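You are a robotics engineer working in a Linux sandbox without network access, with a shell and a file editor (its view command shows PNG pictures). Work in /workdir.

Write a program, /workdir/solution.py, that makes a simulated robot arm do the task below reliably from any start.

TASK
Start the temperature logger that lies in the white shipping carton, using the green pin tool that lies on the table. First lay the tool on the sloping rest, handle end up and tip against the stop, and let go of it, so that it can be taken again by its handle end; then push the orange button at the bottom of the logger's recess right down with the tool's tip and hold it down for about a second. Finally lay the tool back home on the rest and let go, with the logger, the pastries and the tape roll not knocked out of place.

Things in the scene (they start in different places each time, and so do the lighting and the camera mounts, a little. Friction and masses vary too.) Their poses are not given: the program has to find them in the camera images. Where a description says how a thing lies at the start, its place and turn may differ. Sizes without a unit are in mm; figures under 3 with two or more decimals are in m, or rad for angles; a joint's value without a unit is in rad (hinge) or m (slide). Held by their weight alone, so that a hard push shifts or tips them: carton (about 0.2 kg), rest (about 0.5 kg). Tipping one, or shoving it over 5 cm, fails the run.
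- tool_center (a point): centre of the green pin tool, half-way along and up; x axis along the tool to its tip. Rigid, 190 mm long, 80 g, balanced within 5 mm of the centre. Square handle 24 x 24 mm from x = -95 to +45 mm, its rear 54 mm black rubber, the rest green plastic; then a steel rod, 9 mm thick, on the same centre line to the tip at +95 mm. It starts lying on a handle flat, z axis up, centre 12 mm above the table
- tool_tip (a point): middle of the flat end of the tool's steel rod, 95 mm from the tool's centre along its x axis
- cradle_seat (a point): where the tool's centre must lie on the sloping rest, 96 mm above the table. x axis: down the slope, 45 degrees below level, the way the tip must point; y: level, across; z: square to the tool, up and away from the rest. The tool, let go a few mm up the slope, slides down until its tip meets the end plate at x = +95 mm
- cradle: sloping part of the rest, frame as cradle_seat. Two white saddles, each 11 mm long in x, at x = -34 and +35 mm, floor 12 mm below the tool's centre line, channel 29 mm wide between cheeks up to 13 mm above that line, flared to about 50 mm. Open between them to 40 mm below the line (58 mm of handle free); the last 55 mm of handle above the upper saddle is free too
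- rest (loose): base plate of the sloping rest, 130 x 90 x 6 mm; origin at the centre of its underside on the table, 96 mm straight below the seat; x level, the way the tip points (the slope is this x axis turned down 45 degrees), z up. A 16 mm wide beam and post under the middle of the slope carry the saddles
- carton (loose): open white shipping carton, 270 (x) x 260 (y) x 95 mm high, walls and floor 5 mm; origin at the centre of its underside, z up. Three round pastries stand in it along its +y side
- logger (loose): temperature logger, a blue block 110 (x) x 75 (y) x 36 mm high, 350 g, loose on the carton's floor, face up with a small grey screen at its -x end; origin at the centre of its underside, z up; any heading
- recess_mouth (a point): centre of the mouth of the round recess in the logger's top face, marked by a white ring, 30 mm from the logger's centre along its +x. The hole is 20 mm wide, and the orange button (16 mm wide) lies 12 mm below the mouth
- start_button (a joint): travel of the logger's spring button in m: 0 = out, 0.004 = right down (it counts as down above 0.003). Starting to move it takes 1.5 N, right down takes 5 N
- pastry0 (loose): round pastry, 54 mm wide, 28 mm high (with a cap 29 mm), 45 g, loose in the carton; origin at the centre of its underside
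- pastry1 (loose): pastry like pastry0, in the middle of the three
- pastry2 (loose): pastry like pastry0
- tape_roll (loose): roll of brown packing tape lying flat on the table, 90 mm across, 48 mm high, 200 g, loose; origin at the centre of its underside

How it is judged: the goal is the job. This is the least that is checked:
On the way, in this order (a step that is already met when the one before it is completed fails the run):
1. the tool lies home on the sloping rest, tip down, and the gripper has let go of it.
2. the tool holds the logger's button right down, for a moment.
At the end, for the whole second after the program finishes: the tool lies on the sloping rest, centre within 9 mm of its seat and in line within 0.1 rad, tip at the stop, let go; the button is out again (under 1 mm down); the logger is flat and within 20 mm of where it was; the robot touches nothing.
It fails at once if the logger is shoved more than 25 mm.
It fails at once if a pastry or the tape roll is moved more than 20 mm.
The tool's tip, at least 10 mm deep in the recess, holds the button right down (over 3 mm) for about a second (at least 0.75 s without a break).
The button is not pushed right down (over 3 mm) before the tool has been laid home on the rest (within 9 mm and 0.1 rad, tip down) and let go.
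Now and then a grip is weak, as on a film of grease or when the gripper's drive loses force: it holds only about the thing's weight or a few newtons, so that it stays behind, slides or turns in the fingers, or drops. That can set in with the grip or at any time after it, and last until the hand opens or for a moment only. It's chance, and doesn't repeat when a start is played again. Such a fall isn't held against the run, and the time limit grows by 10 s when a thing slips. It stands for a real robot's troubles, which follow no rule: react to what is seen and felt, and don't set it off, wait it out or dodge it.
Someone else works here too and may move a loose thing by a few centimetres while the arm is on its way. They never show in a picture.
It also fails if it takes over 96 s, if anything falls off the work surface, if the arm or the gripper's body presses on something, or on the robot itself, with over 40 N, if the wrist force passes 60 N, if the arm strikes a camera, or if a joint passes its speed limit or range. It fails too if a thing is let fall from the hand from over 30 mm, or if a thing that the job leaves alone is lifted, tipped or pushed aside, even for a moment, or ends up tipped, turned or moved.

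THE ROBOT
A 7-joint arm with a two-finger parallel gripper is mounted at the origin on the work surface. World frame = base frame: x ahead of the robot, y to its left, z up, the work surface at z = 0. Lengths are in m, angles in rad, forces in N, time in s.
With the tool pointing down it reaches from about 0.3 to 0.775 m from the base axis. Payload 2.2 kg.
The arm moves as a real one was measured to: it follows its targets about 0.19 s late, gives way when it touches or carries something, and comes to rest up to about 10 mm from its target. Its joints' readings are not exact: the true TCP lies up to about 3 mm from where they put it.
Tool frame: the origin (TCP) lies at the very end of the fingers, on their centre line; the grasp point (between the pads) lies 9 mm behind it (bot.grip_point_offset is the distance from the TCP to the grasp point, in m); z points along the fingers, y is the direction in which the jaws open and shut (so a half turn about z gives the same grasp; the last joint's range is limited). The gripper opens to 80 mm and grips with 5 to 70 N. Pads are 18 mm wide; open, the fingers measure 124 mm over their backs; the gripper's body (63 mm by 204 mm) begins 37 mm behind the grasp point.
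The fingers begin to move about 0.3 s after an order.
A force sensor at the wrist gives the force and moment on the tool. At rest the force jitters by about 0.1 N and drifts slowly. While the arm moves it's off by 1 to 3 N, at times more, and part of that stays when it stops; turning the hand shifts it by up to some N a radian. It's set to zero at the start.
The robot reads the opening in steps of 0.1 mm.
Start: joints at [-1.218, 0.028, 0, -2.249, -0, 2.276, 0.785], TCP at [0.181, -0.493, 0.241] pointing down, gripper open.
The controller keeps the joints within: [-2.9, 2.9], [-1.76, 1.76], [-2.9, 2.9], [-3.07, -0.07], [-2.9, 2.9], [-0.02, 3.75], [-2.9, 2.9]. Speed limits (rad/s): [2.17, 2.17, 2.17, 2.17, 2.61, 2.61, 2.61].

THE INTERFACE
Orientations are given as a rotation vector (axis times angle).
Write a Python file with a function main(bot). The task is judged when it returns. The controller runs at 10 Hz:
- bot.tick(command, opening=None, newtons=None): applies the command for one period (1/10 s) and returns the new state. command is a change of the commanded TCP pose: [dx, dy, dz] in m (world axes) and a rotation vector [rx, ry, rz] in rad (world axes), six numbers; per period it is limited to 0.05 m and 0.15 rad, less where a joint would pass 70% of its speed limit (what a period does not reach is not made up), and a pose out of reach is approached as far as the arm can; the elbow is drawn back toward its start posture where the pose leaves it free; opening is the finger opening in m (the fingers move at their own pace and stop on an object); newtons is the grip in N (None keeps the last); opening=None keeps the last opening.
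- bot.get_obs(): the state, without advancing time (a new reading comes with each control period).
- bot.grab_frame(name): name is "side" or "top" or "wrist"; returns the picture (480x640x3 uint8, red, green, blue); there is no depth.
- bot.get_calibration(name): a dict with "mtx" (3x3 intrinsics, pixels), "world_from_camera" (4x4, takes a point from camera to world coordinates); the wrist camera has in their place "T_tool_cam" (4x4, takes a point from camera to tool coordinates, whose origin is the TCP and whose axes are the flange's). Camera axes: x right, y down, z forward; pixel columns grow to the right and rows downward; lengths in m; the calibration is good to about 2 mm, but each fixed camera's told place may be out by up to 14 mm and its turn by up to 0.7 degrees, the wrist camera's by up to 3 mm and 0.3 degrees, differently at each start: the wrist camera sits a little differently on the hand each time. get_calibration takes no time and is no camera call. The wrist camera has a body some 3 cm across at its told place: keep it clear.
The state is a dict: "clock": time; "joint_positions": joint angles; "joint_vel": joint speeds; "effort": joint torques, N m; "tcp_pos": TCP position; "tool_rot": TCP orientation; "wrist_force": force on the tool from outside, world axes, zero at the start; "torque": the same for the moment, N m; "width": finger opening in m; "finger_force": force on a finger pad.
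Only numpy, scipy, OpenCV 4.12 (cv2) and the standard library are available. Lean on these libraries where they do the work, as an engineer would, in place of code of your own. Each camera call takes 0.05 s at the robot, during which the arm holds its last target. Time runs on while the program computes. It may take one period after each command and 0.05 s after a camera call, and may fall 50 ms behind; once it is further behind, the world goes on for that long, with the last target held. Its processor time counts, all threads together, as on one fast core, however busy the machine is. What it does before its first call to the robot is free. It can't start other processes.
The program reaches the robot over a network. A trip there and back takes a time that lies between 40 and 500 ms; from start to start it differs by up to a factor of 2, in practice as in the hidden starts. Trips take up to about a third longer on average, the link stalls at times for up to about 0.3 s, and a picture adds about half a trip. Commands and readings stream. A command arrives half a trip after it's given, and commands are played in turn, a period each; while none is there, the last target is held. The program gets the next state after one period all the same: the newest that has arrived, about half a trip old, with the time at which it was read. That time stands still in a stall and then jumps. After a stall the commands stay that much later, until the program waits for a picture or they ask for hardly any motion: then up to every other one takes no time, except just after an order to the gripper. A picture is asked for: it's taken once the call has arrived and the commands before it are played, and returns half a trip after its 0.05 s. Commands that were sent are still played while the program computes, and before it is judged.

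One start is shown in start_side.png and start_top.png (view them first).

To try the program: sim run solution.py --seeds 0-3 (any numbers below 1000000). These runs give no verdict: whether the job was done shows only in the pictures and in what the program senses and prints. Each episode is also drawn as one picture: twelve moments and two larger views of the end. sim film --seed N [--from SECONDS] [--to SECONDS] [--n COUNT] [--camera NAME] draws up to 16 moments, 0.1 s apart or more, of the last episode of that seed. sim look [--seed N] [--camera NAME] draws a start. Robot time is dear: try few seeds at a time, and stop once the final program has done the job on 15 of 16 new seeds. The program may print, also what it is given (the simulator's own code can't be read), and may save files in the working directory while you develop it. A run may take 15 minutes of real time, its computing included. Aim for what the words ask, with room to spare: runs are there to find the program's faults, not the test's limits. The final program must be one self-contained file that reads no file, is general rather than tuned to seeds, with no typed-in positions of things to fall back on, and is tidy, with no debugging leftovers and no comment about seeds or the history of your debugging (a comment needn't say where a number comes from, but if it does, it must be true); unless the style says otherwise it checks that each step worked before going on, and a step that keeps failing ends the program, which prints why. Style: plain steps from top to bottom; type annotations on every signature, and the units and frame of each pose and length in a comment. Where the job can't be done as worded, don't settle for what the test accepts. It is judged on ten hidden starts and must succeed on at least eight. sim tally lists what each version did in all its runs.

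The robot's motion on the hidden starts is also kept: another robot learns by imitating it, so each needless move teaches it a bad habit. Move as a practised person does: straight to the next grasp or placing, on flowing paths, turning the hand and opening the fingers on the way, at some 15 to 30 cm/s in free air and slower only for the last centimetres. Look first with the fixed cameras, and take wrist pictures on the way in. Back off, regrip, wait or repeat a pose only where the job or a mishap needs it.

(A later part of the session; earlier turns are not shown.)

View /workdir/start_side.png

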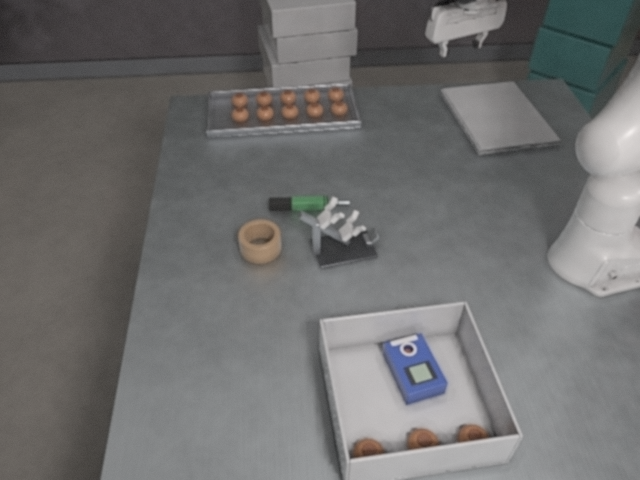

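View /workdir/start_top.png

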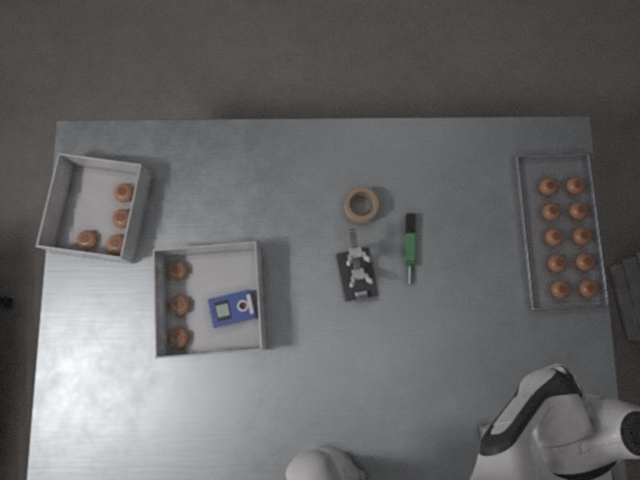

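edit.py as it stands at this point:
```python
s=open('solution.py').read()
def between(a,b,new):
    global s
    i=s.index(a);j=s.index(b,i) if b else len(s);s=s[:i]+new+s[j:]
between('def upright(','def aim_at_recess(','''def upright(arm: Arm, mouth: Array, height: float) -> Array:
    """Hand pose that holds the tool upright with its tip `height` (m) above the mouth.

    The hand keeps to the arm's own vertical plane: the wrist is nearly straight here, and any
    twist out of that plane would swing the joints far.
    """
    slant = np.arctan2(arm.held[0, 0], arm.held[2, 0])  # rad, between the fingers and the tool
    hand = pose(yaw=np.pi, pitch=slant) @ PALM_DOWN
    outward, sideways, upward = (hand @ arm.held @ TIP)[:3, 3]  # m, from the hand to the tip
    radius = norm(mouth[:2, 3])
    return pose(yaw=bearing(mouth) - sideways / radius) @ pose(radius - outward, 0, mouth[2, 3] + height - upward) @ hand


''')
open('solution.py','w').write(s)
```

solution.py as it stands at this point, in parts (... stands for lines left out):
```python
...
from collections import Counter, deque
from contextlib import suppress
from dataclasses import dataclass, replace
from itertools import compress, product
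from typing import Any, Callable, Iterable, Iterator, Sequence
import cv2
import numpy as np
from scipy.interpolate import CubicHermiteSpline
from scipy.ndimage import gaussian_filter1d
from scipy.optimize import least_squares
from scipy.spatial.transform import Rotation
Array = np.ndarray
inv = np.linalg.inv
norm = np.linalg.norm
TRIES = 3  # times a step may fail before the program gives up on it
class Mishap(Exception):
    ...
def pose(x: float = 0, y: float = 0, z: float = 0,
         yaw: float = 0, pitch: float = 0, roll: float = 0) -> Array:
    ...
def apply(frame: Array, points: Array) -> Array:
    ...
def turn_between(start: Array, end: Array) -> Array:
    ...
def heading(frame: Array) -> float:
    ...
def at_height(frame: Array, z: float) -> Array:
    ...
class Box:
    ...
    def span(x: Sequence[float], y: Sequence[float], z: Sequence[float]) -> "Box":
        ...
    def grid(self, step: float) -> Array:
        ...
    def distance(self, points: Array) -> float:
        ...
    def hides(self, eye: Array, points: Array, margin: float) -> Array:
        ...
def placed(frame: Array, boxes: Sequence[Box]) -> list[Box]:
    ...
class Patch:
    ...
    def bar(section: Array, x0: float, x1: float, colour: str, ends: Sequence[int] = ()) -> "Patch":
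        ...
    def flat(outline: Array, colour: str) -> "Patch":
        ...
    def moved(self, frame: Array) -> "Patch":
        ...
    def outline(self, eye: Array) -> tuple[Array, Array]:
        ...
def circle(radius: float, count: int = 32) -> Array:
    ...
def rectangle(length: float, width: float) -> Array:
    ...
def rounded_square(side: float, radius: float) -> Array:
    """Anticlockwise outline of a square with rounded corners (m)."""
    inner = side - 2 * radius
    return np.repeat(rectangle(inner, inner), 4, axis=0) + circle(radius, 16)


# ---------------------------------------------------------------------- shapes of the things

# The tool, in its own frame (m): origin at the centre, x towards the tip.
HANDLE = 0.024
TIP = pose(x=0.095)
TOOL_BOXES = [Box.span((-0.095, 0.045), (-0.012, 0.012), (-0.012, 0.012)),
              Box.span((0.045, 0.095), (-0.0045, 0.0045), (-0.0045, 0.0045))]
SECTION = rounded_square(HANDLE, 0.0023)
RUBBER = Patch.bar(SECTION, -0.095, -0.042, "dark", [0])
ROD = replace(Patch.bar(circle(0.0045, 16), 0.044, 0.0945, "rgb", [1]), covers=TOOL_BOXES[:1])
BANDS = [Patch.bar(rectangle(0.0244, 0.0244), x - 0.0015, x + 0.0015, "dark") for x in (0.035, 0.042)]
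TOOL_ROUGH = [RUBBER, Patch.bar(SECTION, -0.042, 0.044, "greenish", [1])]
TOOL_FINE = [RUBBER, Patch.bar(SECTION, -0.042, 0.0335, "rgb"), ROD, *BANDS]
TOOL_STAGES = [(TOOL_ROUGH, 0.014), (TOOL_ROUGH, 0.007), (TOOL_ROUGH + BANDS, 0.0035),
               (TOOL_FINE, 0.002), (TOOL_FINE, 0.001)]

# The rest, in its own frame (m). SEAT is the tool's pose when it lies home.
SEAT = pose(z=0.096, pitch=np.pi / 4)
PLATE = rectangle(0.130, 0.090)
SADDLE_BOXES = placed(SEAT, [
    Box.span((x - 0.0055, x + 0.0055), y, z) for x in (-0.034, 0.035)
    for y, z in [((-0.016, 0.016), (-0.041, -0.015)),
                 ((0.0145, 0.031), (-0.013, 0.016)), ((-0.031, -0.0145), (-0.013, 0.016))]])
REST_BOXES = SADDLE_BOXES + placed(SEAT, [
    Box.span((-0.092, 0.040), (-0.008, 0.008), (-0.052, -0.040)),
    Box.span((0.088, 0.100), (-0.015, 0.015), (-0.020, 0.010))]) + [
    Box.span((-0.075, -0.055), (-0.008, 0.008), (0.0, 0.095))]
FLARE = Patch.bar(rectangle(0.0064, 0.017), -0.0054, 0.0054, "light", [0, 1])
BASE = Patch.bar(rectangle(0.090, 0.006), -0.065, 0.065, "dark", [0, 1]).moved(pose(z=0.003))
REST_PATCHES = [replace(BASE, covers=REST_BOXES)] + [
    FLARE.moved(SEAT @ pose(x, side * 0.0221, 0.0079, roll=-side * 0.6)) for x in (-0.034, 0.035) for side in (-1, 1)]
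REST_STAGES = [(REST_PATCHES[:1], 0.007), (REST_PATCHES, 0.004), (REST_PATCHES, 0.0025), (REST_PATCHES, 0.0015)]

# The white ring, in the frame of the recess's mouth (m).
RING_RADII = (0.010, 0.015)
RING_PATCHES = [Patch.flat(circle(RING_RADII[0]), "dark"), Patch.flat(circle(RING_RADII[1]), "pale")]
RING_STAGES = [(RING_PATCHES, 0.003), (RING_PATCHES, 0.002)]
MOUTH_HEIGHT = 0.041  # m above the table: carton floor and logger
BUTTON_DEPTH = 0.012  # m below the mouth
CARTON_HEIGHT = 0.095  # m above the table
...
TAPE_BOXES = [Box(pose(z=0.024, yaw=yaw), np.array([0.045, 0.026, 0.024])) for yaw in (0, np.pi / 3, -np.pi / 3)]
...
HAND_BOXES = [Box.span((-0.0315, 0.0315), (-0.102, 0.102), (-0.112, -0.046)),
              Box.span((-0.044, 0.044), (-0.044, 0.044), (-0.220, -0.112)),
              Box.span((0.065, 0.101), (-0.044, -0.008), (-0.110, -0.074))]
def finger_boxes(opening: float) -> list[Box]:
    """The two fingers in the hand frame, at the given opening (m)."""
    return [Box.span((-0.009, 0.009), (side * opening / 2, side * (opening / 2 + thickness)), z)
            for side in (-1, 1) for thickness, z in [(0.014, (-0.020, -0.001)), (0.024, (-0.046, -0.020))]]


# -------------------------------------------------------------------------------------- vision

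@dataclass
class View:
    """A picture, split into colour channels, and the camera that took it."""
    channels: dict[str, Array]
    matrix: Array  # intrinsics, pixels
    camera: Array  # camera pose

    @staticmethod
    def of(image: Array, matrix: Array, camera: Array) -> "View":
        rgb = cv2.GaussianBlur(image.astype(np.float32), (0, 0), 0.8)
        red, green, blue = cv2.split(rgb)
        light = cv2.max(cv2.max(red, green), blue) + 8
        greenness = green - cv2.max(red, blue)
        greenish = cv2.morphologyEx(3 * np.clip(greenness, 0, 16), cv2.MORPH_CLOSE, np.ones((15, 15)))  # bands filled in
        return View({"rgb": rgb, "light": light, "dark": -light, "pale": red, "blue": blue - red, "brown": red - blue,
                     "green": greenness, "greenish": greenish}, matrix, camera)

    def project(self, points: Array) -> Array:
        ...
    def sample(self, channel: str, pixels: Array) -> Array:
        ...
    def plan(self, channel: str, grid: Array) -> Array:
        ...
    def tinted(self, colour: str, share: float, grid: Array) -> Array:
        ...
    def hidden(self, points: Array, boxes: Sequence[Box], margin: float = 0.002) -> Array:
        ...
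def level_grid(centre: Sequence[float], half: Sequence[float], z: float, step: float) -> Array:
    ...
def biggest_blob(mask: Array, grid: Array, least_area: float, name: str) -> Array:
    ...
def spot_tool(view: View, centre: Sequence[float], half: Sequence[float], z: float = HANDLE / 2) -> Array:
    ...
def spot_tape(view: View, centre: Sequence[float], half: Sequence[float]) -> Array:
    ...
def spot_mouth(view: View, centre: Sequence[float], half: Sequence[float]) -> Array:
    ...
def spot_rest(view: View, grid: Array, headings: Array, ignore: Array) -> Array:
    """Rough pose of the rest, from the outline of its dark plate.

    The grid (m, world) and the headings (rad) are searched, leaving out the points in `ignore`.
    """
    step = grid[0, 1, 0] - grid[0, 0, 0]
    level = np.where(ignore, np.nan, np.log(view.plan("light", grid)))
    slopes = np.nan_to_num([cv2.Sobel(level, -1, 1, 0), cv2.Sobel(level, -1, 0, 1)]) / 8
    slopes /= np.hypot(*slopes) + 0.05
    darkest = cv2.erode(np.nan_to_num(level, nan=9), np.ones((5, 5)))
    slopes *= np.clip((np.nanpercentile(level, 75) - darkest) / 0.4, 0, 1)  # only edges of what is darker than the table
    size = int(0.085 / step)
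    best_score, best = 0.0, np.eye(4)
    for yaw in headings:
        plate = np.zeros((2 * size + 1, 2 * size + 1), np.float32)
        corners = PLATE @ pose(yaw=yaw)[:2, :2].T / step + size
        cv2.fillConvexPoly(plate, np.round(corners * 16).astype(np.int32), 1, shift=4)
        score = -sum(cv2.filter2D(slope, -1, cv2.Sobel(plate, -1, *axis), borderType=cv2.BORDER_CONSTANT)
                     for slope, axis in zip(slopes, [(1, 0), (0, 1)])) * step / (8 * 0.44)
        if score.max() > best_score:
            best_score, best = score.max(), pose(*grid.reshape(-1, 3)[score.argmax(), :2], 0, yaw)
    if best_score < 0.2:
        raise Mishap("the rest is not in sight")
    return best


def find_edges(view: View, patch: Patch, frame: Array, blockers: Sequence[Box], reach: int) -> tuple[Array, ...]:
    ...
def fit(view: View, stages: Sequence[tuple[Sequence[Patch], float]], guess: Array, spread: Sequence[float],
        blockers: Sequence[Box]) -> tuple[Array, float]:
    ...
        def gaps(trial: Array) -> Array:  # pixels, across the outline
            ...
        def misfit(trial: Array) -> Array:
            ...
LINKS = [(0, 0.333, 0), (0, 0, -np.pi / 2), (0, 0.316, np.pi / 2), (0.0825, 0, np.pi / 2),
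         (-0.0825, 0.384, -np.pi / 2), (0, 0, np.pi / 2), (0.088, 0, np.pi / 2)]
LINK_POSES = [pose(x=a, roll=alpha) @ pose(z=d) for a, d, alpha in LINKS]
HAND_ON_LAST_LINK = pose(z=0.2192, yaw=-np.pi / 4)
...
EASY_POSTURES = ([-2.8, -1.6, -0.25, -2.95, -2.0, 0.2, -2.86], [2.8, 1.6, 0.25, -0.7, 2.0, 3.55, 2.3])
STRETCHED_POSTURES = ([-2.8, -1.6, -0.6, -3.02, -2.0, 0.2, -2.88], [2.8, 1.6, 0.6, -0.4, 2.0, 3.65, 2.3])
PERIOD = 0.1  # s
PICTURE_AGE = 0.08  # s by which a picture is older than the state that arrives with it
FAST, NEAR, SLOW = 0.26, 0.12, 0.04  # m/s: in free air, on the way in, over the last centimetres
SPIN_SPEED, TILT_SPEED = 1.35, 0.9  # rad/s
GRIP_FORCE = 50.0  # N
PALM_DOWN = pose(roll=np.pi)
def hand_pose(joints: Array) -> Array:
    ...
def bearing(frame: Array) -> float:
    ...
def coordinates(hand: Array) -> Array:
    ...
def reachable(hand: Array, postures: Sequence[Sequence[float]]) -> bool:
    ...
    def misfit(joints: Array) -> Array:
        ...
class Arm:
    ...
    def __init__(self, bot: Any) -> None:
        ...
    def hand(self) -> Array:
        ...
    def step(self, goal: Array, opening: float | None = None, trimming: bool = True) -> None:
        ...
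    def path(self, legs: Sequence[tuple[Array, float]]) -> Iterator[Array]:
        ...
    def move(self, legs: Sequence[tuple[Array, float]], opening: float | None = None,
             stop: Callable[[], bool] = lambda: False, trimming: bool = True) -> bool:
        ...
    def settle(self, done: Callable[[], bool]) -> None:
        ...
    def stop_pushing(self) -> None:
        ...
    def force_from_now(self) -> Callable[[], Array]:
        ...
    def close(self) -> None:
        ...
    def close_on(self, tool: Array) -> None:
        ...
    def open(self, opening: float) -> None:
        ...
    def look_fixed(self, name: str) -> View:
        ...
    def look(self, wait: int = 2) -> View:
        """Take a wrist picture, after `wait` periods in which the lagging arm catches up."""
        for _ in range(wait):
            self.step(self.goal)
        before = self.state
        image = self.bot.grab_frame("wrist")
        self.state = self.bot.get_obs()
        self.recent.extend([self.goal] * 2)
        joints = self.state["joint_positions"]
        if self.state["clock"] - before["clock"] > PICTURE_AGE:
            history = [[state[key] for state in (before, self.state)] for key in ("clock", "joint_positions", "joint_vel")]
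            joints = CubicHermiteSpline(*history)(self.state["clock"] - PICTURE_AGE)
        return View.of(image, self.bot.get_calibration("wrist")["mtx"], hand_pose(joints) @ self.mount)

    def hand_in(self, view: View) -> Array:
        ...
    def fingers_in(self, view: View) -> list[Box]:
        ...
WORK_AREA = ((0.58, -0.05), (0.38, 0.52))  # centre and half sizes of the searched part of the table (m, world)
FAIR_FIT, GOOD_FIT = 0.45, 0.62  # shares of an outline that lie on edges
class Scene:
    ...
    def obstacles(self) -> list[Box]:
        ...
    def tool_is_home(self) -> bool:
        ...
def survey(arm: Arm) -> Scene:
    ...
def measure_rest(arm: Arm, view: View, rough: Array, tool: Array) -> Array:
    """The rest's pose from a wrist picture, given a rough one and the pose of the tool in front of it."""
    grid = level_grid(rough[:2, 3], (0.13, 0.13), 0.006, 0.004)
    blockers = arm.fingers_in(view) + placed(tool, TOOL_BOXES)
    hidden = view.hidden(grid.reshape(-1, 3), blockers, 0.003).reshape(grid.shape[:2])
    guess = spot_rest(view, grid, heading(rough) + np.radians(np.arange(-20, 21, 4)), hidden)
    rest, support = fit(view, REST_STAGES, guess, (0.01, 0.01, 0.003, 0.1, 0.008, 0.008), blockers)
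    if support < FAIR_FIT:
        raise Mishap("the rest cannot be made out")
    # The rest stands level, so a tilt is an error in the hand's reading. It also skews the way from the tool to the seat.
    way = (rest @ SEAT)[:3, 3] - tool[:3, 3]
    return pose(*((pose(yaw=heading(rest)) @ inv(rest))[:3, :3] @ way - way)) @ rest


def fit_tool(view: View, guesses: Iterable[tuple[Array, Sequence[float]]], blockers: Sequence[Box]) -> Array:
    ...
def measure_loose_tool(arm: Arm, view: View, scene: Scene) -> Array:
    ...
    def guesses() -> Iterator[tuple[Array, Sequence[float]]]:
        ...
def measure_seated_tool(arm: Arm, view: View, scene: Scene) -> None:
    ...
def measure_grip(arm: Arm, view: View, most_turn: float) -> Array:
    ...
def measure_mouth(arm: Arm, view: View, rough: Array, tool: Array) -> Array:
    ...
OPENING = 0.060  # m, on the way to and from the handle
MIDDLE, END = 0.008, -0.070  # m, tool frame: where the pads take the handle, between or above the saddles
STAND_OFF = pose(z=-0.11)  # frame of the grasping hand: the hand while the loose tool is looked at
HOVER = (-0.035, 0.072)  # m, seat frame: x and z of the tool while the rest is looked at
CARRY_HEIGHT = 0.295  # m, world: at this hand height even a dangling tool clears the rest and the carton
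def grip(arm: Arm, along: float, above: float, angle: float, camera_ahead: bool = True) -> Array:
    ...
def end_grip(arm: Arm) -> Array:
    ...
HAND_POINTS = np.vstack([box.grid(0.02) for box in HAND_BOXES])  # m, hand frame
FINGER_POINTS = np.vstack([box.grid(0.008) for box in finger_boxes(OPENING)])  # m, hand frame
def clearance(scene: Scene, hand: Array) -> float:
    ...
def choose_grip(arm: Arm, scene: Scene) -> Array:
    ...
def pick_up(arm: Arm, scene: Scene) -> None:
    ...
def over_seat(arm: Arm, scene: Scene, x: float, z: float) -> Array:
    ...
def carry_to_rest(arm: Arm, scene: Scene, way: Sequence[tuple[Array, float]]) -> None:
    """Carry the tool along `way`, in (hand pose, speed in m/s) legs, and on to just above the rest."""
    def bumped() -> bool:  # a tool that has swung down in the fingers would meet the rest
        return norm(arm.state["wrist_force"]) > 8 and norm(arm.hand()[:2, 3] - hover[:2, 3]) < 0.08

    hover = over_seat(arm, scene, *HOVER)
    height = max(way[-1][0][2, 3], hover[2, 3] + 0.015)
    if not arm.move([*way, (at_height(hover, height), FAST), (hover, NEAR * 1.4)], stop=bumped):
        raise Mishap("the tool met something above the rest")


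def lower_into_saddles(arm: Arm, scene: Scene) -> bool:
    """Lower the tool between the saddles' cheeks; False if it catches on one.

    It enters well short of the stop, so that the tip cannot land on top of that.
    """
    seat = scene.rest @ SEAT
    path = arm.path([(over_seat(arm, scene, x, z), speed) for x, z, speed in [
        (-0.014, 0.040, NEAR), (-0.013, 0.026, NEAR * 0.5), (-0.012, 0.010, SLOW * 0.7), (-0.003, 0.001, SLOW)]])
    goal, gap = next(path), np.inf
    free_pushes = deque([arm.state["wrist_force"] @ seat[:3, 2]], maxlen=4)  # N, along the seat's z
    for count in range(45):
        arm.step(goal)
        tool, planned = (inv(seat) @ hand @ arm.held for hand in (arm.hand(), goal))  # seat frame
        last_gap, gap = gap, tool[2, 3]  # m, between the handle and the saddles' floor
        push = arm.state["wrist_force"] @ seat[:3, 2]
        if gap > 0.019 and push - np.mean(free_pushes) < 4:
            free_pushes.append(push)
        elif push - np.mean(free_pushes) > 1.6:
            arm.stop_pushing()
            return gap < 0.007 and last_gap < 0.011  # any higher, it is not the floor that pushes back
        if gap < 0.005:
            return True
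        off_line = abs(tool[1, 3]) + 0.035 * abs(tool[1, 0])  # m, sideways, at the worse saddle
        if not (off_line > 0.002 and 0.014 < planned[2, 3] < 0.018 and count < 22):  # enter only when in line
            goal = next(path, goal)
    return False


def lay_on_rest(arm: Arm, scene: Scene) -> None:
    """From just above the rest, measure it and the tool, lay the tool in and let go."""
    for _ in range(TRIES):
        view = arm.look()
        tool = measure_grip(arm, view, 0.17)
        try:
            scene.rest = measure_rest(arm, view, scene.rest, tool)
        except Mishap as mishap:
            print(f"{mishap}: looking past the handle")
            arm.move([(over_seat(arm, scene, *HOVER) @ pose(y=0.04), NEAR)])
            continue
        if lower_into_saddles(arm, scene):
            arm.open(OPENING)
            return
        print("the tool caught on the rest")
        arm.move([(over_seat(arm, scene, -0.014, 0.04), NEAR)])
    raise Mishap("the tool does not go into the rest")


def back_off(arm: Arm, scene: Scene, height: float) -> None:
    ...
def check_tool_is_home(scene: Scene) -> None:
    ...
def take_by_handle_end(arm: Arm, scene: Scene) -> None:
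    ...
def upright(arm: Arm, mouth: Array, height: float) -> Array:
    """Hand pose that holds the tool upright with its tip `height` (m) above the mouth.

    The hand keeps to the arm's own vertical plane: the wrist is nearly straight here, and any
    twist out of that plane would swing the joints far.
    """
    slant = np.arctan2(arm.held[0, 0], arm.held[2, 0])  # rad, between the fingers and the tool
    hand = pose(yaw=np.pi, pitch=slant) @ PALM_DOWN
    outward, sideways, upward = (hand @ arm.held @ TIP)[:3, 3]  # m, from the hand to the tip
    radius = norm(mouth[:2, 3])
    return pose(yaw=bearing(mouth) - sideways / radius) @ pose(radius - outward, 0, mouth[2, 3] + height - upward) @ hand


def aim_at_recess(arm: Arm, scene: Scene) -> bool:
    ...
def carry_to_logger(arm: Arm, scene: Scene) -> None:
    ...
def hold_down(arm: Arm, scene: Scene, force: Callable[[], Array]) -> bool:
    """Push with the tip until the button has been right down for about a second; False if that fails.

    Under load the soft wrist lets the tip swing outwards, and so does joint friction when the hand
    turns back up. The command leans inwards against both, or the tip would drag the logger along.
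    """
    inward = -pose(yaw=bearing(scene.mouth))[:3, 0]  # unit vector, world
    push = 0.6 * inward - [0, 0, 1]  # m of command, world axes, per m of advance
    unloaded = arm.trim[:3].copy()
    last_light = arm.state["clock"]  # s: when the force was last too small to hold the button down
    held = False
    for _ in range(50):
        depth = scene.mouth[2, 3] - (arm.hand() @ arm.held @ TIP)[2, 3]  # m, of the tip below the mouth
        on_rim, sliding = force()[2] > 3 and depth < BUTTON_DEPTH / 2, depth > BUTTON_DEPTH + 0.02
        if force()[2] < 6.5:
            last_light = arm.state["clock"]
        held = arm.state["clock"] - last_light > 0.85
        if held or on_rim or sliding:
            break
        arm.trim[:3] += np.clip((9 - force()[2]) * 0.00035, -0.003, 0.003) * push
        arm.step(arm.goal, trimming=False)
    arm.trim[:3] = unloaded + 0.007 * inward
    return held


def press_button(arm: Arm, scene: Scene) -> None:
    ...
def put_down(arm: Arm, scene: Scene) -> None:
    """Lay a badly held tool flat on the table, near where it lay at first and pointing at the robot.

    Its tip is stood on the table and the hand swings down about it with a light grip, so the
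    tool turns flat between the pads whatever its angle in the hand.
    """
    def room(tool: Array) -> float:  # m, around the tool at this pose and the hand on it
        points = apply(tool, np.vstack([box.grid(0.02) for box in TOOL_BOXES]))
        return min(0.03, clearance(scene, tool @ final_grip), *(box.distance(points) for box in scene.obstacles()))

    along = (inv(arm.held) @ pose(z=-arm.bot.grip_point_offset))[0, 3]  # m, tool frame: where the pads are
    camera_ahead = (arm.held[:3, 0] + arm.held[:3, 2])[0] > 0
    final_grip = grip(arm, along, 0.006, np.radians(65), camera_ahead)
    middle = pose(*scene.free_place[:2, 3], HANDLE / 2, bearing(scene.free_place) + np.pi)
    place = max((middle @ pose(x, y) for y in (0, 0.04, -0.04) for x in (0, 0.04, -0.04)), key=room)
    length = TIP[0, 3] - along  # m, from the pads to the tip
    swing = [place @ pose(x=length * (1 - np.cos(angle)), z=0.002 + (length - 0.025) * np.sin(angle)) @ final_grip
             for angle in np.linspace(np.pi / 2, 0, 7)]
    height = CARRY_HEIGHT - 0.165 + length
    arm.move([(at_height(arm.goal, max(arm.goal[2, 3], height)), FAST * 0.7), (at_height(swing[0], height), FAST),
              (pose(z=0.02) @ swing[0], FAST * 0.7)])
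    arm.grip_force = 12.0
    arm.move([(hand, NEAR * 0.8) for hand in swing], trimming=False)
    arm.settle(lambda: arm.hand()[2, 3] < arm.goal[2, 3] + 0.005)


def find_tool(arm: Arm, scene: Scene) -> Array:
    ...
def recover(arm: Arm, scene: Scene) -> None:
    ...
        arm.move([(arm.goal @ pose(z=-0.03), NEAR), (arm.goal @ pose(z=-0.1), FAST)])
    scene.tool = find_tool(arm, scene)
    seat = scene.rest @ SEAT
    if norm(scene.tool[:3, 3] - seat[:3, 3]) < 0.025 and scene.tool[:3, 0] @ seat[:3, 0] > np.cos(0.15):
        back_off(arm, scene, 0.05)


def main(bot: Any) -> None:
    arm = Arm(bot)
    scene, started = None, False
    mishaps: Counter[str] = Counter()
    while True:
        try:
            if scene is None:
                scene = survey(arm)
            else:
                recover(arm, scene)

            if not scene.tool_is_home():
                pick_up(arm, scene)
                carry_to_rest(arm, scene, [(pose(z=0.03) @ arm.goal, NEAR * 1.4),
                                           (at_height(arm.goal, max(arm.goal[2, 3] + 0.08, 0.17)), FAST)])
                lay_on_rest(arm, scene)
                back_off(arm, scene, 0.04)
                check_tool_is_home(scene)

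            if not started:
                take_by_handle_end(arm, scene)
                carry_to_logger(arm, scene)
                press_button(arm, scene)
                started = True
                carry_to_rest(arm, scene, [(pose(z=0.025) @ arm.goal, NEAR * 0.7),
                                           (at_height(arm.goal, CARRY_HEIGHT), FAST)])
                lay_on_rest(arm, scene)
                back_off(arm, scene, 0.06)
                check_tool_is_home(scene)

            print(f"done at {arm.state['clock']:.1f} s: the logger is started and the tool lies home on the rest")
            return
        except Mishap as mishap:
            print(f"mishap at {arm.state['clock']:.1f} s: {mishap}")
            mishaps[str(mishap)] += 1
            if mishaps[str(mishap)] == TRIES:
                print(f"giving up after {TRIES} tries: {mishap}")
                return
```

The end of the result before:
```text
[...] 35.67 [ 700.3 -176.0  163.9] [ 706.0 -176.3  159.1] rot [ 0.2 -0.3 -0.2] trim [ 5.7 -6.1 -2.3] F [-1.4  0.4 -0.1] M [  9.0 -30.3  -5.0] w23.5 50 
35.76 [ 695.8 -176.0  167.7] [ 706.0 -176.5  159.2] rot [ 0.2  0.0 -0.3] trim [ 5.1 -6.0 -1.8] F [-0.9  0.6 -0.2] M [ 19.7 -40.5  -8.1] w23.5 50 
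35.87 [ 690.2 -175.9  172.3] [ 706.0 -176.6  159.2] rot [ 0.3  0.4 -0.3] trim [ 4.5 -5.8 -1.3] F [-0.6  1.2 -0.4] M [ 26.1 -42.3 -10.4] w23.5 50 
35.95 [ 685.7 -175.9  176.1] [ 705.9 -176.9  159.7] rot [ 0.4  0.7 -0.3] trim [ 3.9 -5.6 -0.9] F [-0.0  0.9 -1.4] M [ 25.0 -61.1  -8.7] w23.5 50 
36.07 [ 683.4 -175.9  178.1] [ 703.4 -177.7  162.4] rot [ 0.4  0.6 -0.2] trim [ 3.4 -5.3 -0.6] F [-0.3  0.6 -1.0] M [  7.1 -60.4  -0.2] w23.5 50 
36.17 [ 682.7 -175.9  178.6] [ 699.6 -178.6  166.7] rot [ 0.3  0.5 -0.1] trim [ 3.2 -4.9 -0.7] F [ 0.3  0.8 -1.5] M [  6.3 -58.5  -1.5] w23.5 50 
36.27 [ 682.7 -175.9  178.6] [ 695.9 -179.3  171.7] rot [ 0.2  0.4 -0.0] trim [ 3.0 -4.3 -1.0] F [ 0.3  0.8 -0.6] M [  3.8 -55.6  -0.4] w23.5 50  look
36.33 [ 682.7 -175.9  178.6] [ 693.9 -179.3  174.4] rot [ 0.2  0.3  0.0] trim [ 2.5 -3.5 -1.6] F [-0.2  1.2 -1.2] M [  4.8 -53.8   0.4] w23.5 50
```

```bash
cd /workdir && cat > edit.py <<'E'
s=open('solution.py').read()
def between(a,b,new):
    global s
    i=s.index(a);j=s.index(b,i) if b else len(s);s=s[:i]+new+s[j:]
def rep(a,b):
    global s
    assert s.count(a)==1,a;s=s.replace(a,b)
between('def lower_into_saddles(','def lay_on_rest(','''def lower_into_saddles(arm: Arm, scene: Scene) -> bool:
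    """Lower the tool between the saddles' cheeks; False if it catches on one.

    It enters well short of the stop, so that the tip cannot land on top of that.
    """
    def offsets(hand: Array) -> Array:  # m, seat frame: the tool's y at either saddle, and its z
        points = apply(inv(seat) @ hand @ arm.held, np.outer(SADDLES, [1, 0, 0]))
        return np.r_[points[:, 1], points[:, 2].mean()]

    seat = scene.rest @ SEAT
    path = arm.path([(over_seat(arm, scene, x, z), speed) for x, z, speed in [
        (-0.014, 0.040, NEAR), (-0.013, 0.026, NEAR * 0.5), (-0.012, 0.010, SLOW * 0.7), (-0.003, 0.001, SLOW)]])
    goal, now = next(path), offsets(arm.hand())
    free_pushes = deque([arm.state["wrist_force"] @ seat[:3, 2]], maxlen=4)  # N, along the seat's z
    for count in range(50):
        arm.step(goal)
        before, now = now, offsets(arm.hand())
        push = arm.state["wrist_force"] @ seat[:3, 2]
        if now[2] > 0.019 and push - np.mean(free_pushes) < 4:
            free_pushes.append(push)
        elif push - np.mean(free_pushes) > 1.6:
            arm.stop_pushing()
            return now[2] < 0.007 and before[2] < 0.011  # any higher, it is not the floor that pushes back
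        if now[2] < 0.005:
            return True
        # Just above the cheeks, the tool waits briefly unless it is in line and staying so.
        in_line = np.abs([now[:2], (now + 3 * (now - before))[:2]]).max() < 0.002
        if in_line or count > 26 or not 0.014 < offsets(goal)[2] < 0.018:
            goal = next(path, goal)
    return False


''')
rep('''        arm.move([(over_seat(arm, scene, -0.014, 0.04), NEAR)])''','''        arm.move([(over_seat(arm, scene, -0.014, 0.04), NEAR), (over_seat(arm, scene, *HOVER), NEAR)])''')
rep('''PLATE = rectangle(0.130, 0.090)
''','''SADDLES = (-0.034, 0.035)  # m, along the seat's x
PLATE = rectangle(0.130, 0.090)
''')
rep("y, z) for x in (-0.034, 0.035)","y, z) for x in SADDLES")
rep("roll=-side * 0.6)) for x in (-0.034, 0.035)","roll=-side * 0.6)) for x in SADDLES")
rep('''cv2.MORPH_CLOSE, np.ones((15, 15)))  # bands filled in''','''cv2.MORPH_CLOSE, np.ones((15, 15)))''')
rep('''        greenish = cv2.morph''','''        # Any tinge of green, with the handle's dark bands filled in.
        greenish = cv2.morph''')
rep('''    def of(image: Array, matrix: Array, camera: Array) -> "View":
''','''    def of(image: Array, matrix: Array, camera: Array) -> "View":
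        """The view of an RGB picture, given the intrinsics (pixels) and the camera's pose."""
''')
rep('''            history = [[state[key] for state in (before, self.state)] for key in ("clock", "joint_positions", "joint_vel")]
''','''            history = [(before[key], self.state[key]) for key in ("clock", "joint_positions", "joint_vel")]
''')
rep('''    # The rest stands level, so a tilt is an error in the hand's reading. It also skews the way from the tool to the seat.
''','''    # The rest stands level, so a tilt is an error in the hand's reading, which also skews the way to the seat.
''')
rep('''    slopes *= np.clip((np.nanpercentile(level, 75) - darkest) / 0.4, 0, 1)  # only edges of what is darker than the table
''','''    slopes *= np.clip((np.nanpercentile(level, 75) - darkest) / 0.4, 0, 1)  # only what is darker than the table
''')
rep('''    radius = norm(mouth[:2, 3])
    return pose(yaw=bearing(mouth) - sideways / radius) @ pose(radius - outward, 0, mouth[2, 3] + height - upward) @ hand
''','''    radius = norm(mouth[:2, 3])  # m, from the base axis
    plane = pose(yaw=bearing(mouth) - sideways / radius)
    return plane @ pose(radius - outward, 0, mouth[2, 3] + height - upward) @ hand
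''')
rep('''    height = CARRY_HEIGHT - 0.165 + length
''','''    height = CARRY_HEIGHT + END - along  # m, world: lower when less of the tool can dangle
''')
rep('''def main(bot: Any) -> None:
''','''def main(bot: Any) -> None:
    """Do the job; after a mishap, recover and go on from the first step that is still needed."""
''')
rep('''    height = max(way[-1][0][2, 3], hover[2, 3] + 0.015)
''','''    height = max(way[-1][0][2, 3], hover[2, 3] + 0.015)  # m, world
''')
rep('''    scene, started = None, False
''','''    scene: Scene | None = None
    started = False  # whether the logger has been started
''')
rep("    held = False\n    for _ in range(50):","    done = False\n    for _ in range(50):")
rep("        held = arm.state[\"clock\"] - last_light > 0.85\n        if held or","        done = arm.state[\"clock\"] - last_light > 0.85\n        if done or")
rep("    return held\n","    return done\n")
open('solution.py','w').write(s)
E
python edit.py; awk 'length>120{print FNR": "length}' solution.py; sim run solution.py --seeds 100-103
```

```text
seed 100: ran (35.38 s, 0.82 s of it while the program computed)
  peaks (forces smoothed over 0.04 s; joint_speed as a share of its limit): {'wrist_N': 9.46, 'joint_speed': 0.6}
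  printed:
    the logger's white ring cannot be made out
    done at 33.9 s: the logger is started and the tool lies home on the rest
seed 101: ran (37.39 s, 0.97 s of it while the program computed)
  peaks (forces smoothed over 0.04 s; joint_speed as a share of its limit): {'wrist_N': 8.16, 'joint_speed': 0.7}
  printed:
    done at 36.0 s: the logger is started and the tool lies home on the rest
seed 102: ran (2.06 s, 0.27 s of it while the program computed)
  peaks (forces smoothed over 0.04 s; joint_speed as a share of its limit): {'wrist_N': 0.06, 'joint_speed': 0.0}
  printed:
    mishap at 0.0 s: the tape roll is not in sight
    mishap at 0.0 s: the tape roll is not in sight
    mishap at 0.0 s: the tape roll is not in sight
    giving up after 3 tries: the tape roll is not in sight
seed 103: ran (35.27 s, 0.72 s of it while the program computed)
  peaks (forces smoothed over 0.04 s; joint_speed as a share of its limit): {'wrist_N': 8.7, 'joint_speed': 0.56}; upsets: ['pin_tool was moved 18 mm at 2.1 s']
  printed:
    done at 33.8 s: the logger is started and the tool lies home on the rest
seed 100 drawn, picture: /workdir/pics/film_43_100.png
seed 101 drawn, picture: /workdir/pics/film_43_101.png
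seed 103 drawn, picture: /workdir/pics/film_43_103.png
4 run
```

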